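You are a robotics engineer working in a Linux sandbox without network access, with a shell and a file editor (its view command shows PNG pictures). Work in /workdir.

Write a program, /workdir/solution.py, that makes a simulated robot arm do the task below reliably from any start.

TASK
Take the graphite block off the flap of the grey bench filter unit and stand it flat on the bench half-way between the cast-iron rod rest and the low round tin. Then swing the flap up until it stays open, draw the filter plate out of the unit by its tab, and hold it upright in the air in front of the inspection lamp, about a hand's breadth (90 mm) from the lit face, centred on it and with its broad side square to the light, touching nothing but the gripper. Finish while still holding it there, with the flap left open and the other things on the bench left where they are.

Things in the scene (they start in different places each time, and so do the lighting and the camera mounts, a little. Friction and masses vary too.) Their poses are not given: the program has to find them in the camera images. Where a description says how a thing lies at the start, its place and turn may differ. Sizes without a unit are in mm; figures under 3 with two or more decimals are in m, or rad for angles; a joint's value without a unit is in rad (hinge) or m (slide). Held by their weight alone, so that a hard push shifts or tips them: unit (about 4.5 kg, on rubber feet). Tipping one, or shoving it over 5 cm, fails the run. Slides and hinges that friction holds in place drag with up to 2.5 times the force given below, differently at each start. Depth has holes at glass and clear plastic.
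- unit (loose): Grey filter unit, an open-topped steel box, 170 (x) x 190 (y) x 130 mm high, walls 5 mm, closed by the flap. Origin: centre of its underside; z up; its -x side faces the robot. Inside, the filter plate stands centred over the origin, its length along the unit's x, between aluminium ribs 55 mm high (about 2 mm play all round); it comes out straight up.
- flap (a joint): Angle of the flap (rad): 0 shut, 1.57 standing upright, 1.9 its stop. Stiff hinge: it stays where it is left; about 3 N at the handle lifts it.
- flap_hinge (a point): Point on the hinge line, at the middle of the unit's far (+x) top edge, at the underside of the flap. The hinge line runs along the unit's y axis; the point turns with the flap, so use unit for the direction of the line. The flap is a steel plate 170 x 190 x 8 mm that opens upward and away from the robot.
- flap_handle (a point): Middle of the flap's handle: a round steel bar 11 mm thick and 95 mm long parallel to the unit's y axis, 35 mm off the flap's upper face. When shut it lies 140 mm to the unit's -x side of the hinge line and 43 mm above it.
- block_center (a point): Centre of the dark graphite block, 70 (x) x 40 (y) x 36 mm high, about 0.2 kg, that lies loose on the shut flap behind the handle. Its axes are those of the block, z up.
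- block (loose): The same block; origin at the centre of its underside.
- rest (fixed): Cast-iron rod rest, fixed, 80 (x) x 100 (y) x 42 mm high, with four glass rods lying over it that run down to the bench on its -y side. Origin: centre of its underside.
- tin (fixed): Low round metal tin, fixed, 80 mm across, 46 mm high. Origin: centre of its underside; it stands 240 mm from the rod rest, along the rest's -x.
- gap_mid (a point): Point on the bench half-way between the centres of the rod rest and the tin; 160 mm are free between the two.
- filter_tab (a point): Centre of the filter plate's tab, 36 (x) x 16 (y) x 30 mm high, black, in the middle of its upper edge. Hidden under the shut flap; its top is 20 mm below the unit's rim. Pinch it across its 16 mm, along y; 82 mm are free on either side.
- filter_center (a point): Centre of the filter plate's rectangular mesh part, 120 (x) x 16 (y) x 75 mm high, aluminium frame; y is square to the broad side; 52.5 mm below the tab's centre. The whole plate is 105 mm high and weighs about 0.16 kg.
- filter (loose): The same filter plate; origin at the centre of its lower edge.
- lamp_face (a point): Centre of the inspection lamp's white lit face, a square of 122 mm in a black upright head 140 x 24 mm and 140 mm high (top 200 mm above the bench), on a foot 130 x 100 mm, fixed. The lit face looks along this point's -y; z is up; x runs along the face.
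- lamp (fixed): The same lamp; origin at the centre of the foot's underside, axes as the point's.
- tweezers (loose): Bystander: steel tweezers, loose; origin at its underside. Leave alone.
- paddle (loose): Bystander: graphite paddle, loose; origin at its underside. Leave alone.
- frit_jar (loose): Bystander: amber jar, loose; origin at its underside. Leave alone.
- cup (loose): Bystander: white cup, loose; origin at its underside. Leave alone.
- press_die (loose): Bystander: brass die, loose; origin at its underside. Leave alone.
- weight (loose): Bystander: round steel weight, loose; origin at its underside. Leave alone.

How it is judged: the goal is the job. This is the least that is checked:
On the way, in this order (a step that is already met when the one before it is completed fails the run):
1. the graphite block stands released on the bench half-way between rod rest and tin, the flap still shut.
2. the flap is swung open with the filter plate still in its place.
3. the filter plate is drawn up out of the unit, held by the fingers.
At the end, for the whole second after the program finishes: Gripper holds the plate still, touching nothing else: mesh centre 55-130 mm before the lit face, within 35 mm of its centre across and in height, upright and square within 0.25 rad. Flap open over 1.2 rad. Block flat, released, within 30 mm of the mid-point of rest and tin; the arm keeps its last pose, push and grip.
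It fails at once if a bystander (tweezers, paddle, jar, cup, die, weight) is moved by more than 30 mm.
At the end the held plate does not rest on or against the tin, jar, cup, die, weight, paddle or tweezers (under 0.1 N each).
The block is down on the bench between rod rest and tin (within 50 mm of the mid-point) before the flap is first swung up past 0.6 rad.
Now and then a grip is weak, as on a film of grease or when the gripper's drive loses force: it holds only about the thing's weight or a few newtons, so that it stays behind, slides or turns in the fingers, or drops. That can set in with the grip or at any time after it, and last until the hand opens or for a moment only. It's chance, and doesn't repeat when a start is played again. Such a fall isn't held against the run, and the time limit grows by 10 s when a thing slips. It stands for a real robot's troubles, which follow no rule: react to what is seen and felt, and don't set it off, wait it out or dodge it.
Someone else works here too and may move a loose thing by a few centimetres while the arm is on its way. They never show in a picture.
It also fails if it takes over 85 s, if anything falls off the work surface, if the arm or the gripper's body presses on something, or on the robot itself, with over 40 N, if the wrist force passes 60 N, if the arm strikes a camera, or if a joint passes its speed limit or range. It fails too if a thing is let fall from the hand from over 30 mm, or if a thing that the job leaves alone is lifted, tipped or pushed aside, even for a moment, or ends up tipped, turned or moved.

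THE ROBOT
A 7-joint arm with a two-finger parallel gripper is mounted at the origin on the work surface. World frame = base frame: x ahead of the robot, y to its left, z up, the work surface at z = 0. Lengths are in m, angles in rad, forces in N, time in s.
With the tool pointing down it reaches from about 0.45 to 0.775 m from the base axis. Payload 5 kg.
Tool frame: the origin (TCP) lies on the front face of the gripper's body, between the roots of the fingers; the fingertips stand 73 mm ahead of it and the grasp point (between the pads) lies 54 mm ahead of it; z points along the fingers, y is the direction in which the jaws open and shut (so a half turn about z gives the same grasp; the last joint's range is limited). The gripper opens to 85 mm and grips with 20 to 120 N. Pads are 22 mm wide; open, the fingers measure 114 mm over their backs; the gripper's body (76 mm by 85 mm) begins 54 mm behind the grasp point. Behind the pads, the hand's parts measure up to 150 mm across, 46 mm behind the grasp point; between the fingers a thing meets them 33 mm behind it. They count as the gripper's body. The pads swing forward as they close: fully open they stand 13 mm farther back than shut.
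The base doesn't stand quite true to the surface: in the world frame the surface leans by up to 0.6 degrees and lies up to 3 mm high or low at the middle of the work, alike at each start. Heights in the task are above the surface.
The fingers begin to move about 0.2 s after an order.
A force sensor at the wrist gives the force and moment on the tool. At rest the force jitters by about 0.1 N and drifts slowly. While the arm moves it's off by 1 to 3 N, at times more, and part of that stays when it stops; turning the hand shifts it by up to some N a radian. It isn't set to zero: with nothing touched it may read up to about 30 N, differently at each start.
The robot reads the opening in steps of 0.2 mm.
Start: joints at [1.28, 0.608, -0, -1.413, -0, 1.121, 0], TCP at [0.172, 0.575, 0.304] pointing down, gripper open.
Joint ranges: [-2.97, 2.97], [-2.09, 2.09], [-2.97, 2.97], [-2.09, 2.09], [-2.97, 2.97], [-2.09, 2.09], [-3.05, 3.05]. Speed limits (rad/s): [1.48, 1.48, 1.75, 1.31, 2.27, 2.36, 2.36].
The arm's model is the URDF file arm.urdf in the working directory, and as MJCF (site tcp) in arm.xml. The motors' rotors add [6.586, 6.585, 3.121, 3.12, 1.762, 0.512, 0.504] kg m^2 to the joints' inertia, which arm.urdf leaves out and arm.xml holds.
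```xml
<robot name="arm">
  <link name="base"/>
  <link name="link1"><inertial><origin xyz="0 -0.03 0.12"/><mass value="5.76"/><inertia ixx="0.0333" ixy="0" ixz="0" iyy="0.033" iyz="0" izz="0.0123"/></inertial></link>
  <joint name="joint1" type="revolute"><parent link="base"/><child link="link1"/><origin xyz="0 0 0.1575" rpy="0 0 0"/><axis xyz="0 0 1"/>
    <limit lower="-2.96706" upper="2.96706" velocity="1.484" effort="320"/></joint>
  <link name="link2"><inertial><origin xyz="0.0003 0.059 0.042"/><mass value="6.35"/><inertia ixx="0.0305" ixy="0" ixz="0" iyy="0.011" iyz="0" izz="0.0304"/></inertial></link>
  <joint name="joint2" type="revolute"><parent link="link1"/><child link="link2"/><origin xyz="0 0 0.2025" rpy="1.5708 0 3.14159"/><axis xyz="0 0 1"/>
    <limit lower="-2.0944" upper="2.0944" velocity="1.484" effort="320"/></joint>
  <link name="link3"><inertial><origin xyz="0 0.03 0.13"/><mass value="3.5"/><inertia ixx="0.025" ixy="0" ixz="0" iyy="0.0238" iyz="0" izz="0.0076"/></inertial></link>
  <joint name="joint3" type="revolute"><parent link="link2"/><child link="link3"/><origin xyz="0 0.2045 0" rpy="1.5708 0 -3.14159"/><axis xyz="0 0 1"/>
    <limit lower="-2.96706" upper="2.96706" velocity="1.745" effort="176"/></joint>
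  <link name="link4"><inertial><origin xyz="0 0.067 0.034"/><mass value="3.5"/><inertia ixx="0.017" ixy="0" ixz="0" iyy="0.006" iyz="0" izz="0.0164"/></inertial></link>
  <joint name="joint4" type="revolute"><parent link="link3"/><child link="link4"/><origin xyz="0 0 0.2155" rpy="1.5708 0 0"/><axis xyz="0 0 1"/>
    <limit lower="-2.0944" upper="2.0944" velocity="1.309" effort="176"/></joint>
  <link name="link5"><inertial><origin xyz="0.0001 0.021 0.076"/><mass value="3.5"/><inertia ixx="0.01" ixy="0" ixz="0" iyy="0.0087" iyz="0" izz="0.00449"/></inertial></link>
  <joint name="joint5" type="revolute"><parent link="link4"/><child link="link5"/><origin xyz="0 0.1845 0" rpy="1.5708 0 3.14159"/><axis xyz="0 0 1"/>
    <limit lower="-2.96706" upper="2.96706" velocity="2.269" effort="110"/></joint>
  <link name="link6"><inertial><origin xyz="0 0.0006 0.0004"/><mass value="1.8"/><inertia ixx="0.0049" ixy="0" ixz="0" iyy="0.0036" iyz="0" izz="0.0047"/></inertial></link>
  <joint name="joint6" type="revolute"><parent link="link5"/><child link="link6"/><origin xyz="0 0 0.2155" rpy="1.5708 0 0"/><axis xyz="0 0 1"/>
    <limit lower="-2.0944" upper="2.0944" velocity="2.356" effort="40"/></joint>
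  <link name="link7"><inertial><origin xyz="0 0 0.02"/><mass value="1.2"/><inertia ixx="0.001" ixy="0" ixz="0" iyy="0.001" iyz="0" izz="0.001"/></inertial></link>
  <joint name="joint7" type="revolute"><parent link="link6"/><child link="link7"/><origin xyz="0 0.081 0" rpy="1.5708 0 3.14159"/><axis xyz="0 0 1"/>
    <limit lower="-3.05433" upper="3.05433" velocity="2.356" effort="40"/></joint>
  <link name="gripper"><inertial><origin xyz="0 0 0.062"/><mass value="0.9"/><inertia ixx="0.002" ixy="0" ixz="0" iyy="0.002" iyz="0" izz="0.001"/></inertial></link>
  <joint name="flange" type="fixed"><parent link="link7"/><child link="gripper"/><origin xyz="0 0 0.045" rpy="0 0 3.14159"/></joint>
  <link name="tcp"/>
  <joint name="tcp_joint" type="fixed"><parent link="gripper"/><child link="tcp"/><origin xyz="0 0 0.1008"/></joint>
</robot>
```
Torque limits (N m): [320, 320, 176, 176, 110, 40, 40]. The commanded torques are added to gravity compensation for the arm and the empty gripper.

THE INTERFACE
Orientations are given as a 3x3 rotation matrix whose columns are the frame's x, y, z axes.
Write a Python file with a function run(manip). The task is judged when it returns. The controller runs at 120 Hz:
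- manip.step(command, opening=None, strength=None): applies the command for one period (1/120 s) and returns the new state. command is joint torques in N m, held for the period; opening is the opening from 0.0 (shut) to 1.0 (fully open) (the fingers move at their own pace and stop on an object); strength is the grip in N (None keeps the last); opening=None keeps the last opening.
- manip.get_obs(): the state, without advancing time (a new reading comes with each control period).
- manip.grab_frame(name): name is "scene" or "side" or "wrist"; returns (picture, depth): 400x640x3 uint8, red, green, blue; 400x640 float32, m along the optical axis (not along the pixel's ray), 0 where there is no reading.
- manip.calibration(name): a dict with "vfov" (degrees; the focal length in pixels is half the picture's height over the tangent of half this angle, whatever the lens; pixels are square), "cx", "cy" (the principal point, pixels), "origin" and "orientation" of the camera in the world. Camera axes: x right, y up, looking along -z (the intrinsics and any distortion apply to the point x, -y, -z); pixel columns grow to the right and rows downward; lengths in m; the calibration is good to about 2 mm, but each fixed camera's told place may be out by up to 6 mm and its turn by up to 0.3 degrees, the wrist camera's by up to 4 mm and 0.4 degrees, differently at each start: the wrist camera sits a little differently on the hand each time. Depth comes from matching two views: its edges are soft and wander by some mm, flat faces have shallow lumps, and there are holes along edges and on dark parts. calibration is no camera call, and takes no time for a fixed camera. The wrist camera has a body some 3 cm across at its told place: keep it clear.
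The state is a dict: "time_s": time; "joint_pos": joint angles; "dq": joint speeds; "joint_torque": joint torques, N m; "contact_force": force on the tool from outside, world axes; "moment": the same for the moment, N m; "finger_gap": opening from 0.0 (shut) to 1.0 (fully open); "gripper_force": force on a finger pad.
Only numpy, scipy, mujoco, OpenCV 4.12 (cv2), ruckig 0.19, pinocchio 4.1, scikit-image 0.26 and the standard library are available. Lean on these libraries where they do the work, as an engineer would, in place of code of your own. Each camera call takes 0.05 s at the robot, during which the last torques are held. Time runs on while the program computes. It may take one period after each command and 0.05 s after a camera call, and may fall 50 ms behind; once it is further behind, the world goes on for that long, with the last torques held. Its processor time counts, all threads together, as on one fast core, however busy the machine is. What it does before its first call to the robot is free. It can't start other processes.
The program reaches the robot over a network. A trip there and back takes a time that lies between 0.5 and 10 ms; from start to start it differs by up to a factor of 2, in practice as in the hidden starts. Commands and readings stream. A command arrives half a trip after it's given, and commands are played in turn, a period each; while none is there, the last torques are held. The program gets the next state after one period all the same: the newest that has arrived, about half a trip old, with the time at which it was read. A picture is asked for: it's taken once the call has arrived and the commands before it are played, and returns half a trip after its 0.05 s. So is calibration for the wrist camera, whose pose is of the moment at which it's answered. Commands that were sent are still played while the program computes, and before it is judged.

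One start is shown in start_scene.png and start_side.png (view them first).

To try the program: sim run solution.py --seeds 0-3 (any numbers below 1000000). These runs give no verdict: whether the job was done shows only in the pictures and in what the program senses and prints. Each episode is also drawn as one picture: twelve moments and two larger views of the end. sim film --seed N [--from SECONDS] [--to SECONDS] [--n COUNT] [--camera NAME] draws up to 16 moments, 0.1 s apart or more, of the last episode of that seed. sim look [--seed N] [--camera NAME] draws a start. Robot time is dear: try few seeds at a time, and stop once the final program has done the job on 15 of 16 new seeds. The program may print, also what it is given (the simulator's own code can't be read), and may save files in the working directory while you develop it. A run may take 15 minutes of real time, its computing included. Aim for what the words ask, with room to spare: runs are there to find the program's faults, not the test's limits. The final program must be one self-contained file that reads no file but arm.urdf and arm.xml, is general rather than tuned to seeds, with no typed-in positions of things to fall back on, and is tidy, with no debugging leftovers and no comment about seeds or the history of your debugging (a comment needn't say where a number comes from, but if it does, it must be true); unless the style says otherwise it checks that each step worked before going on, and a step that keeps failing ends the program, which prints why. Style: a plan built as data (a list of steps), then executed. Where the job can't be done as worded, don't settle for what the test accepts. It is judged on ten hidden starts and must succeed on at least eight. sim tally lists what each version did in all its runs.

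View /workdir/start_scene.png

View /workdir/start_side.png

```bash
cd /workdir; ls -la; cat arm.xml; sim --help; nproc; python -V
```

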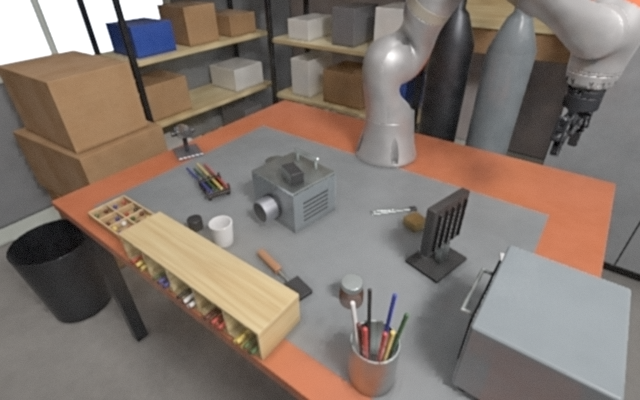

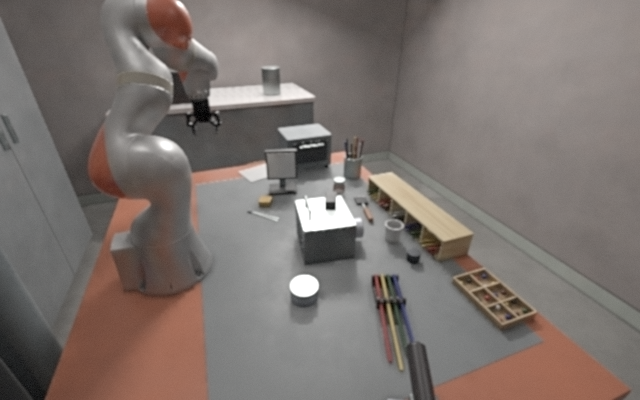

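```text
total 652
drwxr-xr-x  3 agent agent   4096 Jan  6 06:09 .
drwxr-xr-x 23 root  root    4096 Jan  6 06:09 ..
-rw-r--r--  1 agent agent   3293 Jan  1  1970 arm.urdf
-rw-r--r--  1 agent agent   2247 Jan  1  1970 arm.xml
drwxr-xr-x  2 agent agent   4096 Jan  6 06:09 pics
-rw-r--r--  1 agent agent 335774 Jan  1  1970 start_scene.png
-rw-r--r--  1 agent agent 308311 Jan  1  1970 start_side.png
<mujoco model="arm">
  <compiler angle="radian" eulerseq="XYZ"/>
  <worldbody>
    <body name="link1" pos="0 0 0.1575" euler="0 0 0">
      <joint name="joint1" axis="0 0 1" range="-2.96706 2.96706" armature="6.59"/>
      <inertial pos="0 -0.03 0.12" mass="5.76" fullinertia="0.0333 0.033 0.0123 0 0 0"/>
      <body name="link2" pos="0 0 0.2025" euler="1.5708 0 3.14159">
        <joint name="joint2" axis="0 0 1" range="-2.0944 2.0944" armature="6.58"/>
        <inertial pos="0.0003 0.059 0.042" mass="6.35" fullinertia="0.0305 0.011 0.0304 0 0 0"/>
        <body name="link3" pos="0 0.2045 0" euler="1.5708 0 -3.14159">
          <joint name="joint3" axis="0 0 1" range="-2.96706 2.96706" armature="3.12"/>
          <inertial pos="0 0.03 0.13" mass="3.5" fullinertia="0.025 0.0238 0.0076 0 0 0"/>
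          <body name="link4" pos="0 0 0.2155" euler="1.5708 0 0">
            <joint name="joint4" axis="0 0 1" range="-2.0944 2.0944" armature="3.12"/>
            <inertial pos="0 0.067 0.034" mass="3.5" fullinertia="0.017 0.006 0.0164 0 0 0"/>
            <body name="link5" pos="0 0.1845 0" euler="1.5708 0 3.14159">
              <joint name="joint5" axis="0 0 1" range="-2.96706 2.96706" armature="1.76"/>
              <inertial pos="0.0001 0.021 0.076" mass="3.5" fullinertia="0.01 0.0087 0.00449 0 0 0"/>
              <body name="link6" pos="0 0 0.2155" euler="1.5708 0 0">
                <joint name="joint6" axis="0 0 1" range="-2.0944 2.0944" armature="0.512"/>
                <inertial pos="0 0.0006 0.0004" mass="1.8" fullinertia="0.0049 0.0036 0.0047 0 0 0"/>
                <body name="link7" pos="0 0.081 0" euler="1.5708 0 3.14159">
                  <joint name="joint7" axis="0 0 1" range="-3.05433 3.05433" armature="0.504"/>
                  <inertial pos="0 0 0.02" mass="1.2" fullinertia="0.001 0.001 0.001 0 0 0"/>
                  <body name="gripper" pos="0 0 0.045" euler="0 0 3.14159">
                    <inertial pos="0 0 0.062" mass="0.9" diaginertia="0.002 0.002 0.001"/>
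                    <site name="tcp" pos="0 0 0.1008"/>
                  </body>
                </body>
              </body>
            </body>
          </body>
        </body>
      </body>
    </body>
  </worldbody>
</mujoco>usage: sim [-h] {run,look,film,tally} ...

positional arguments:
  {run,look,film,tally}

options:
  -h, --help            show this help message and exit
4
Python 3.13.15
```

```bash
cd /workdir; sim run --help; sim look --help; sim film --help; sim tally; for s in 1 2 3; do sim look --seed $s; done; ls pics
```

```text
usage: sim run [-h] [--seeds SEEDS] [--film] program

positional arguments:
  program

options:
  -h, --help     show this help message and exit
  --seeds SEEDS
  --film
usage: sim look [-h] [--seed SEED] [--camera CAMERA]

options:
  -h, --help       show this help message and exit
  --seed SEED
  --camera CAMERA
usage: sim film [-h] [--seed SEED] [--from START] [--to STOP] [--n N]
                [--camera CAMERA]

options:
  -h, --help       show this help message and exit
  --seed SEED
  --from START
  --to STOP
  --n N
  --camera CAMERA
no runs yet
picture: /workdir/pics/look_1.png
picture: /workdir/pics/look_2.png
picture: /workdir/pics/look_3.png
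look_1.png
look_2.png
look_3.png
```

View /workdir/pics/look_1.png

View /workdir/pics/look_2.png

View /workdir/pics/look_3.png

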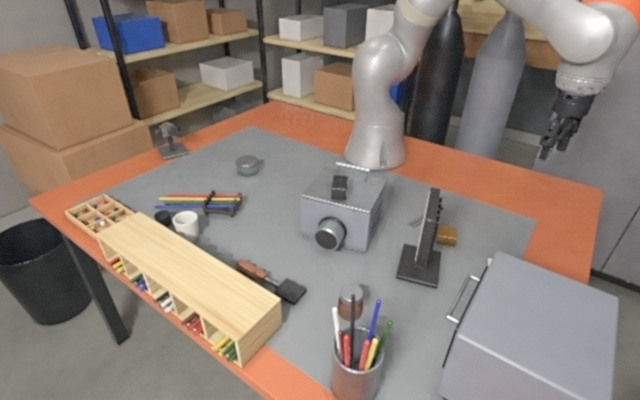

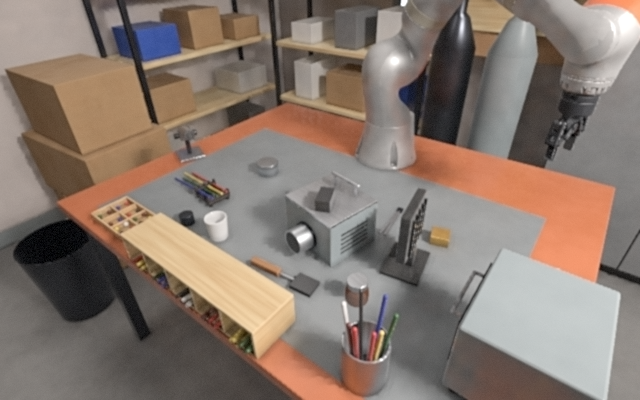

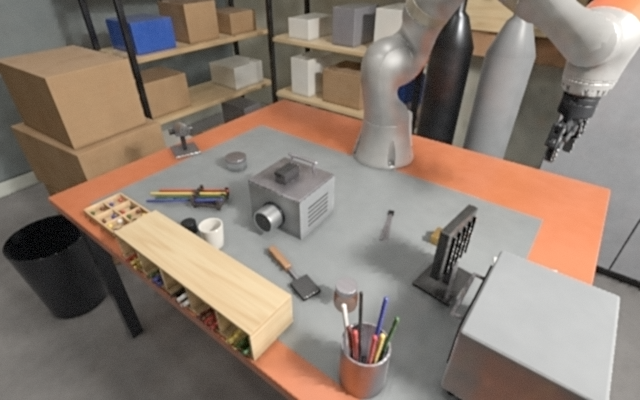

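```bash
mkdir -p /workdir/dev/data; cd /workdir; cat > dev/probe.py <<'EOF'
import numpy as np, mujoco, pickle, time
from scipy.spatial.transform import Rotation as Rot
m=mujoco.MjModel.from_xml_path('arm.xml'); d=mujoco.MjData(m); m.opt.gravity[:]=0
def fk(q):
    d.qpos[:]=q; mujoco.mj_kinematics(m,d); mujoco.mj_comPos(m,d)
    return d.site_xpos[0].copy(), d.site_xmat[0].reshape(3,3).copy()
def ik(p,R,q):
    q=q.copy()
    for i in range(100):
        a,B=fk(q); J=np.zeros((6,7)); mujoco.mj_jacSite(m,d,J[:3],J[3:],0)
        e=np.r_[p-a,Rot.from_matrix(R@B.T).as_rotvec()]
        J[:,2]=0
        q+=np.clip(J.T@np.linalg.solve(J@J.T+1e-4*np.eye(6),e),-.2,.2)
    return q
def run(manip):
    o=manip.get_obs(); print(o)
    out={'frames':[],'log':[]}
    def snap(n):
        o=manip.get_obs(); c=manip.calibration(n); im,de=manip.grab_frame(n)
        out['frames'].append(dict(name=n,cal=c,im=im,de=de,q=np.array(o['joint_pos']),t=o['time_s'])); return c
    for n in('scene','side','wrist'): print(n,snap(n))
    q0=np.array(o['joint_pos']); p,R=fk(q0); print(p,R)
    c=out['frames'][-1]['cal']; print('mount',R.T@(np.array(c['origin'])-p),R.T@np.array(c['orientation']))
    M=np.zeros((7,7))
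    def step(qd,vd,ad,op=None):
        o=manip.get_obs(); q=np.array(o['joint_pos']); v=np.array(o['dq'])
        d.qpos[:]=q; d.qvel[:]=v; d.qacc[:]=ad+400*(qd-q)+36*(vd-v)
        mujoco.mj_inverse(m,d); tau=d.qfrc_inverse.copy()
        o2=manip.step(tau,op)
        out['log'].append(np.r_[o['time_s'],qd,q,v,tau,o['contact_force'],o['moment'],o['finger_gap'],o['gripper_force'],o['joint_torque']])
    def move(a,b,T,op=None):
        for t in np.arange(0,T+0.5,1/120):
            s=min(t/T,1)
            step(a+(b-a)*(10*s**3-15*s**4+6*s**5),(b-a)*(30*s**2-60*s**3+30*s**4)/T,(b-a)*(60*s-180*s**2+120*s**3)/T**2,op)
    q=q0
    for x,y,z,T in[(.45,.3,.42,1.5),(.52,0,.42,1.5),(.45,-.3,.42,1.5)]:
        th=np.arctan2(y,x)
        Rd=Rot.from_euler('z',th-1.28).as_matrix()@R
        q1=ik(np.array([x,y,z]),Rd,q); print(q1,fk(q1)[0]); move(q,q1,T); q=q1; snap('wrist')
    snap('scene');snap('side')
    move(q,q,0.8,0.0); snap('wrist'); move(q,q,0.8,1.0)
    pickle.dump(out,open('dev/data/probe_%d.pkl'%(time.time()%100000),'wb'))
EOF
sim run dev/probe.py --seeds 0; ls dev/data
```

```text
seed 0: ran (10.44 s)
  peaks (forces smoothed over 0.04 s; joint_speed as a share of its limit): {'wrist_N': 2.32, 'joint_speed': 0.58}
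  printed:
    {'time_s': 0.0, 'joint_pos': array([ 1.27997191e+00,  6.08326981e-01,  6.16870424e-05, -1.41359920e+00,
            1.89058597e-05,  1.12052931e+00,  5.28413031e-05]), 'dq': array([-1.38492213e-03, -5.73127925e-04, -1.14163943e-03, -4.66216235e-05,
            6.50579029e-04,  2.12012071e-03,  2.10120277e-04]), 'joint_torque': array([ 2.15151329e-03, -5.78585554e+01, -4.69181890e-01,  2.40306328e+01,
           -6.45878683e-01, -2.39162210e-02,  1.00198677e-02]), 'contact_force': array([  6.92471264,  13.36411515, -22.38838898]), 'moment': array([ 0.33848965, -0.41951643, -0.14703218]), 'gripper_force': 0.0, 'finger_gap': 0.9998009367681499}
    scene {'vfov': 57.01224012304268, 'cx': 314.74387235081133, 'cy': 195.8725490860486, 'origin': array([1.19045988, 0.61112283, 0.70155234]), 'orientation': array([[-0.61891188, -0.4416961 ,  0.64950184],
           [ 0.78545666, -0.35059933,  0.5100372 ],
           [ 0.00243347,  0.82582363,  0.56392324]])}
    side {'vfov': 64.77989976990017, 'cx': 312.98098990520435, 'cy': 193.310376577959, 'origin': array([ 0.18850526, -0.87204365,  0.67763403]), 'orientation': array([[ 0.9412948 ,  0.15767629, -0.29850005],
           [-0.33747287,  0.46236134, -0.81995978],
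           [ 0.00872667,  0.87255955,  0.4884298 ]])}
    wrist {'vfov': 64.61172123767379, 'cx': 324.467899449861, 'cy': 198.52608599104005, 'origin': array([0.18574774, 0.64786588, 0.37321338]), 'orientation': array([[ 9.58067914e-01,  2.74246982e-01,  8.30329167e-02],
           [-2.86540260e-01,  9.16206916e-01,  2.80106347e-01],
           [ 7.42987895e-04, -2.92153177e-01,  9.56371251e-01]])}
    [0.17195772 0.57463604 0.30345946] [[ 2.86749673e-01  9.58005498e-01 -3.00016855e-04]
     [ 9.58005154e-01 -2.86749825e-01 -8.13628584e-04]
     [-8.65490438e-04 -5.41099627e-05 -9.99999624e-01]]
    mount [ 0.07404847 -0.00779151 -0.06981761] [[ 2.17972588e-04  9.56624037e-01  2.91325256e-01]
     [ 9.99999658e-01  2.37520345e-05 -8.26204647e-04]
     [-7.97286792e-04  2.91325337e-01 -9.56623705e-01]]
    [ 5.87935382e-01  3.77208402e-01  6.16870424e-05 -1.45575796e+00
      3.10805939e-05  1.30948913e+00  2.25987506e-05] [0.45 0.3  0.42]
    [-7.06484885e-05  3.29254075e-01  6.16870424e-05 -1.52179007e+00
      3.38621242e-05  1.29141134e+00  1.91796065e-05] [5.20000000e-01 1.67898871e-17 4.20000000e-01]
    [-5.88069825e-01  3.77208402e-01  6.16870424e-05 -1.45575796e+00
      3.10805939e-05  1.30948913e+00  2.25987506e-05] [ 0.45 -0.3   0.42]
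seed 0 drawn, picture: /workdir/pics/film_1_0.png
1 run
probe_15825.pkl
```

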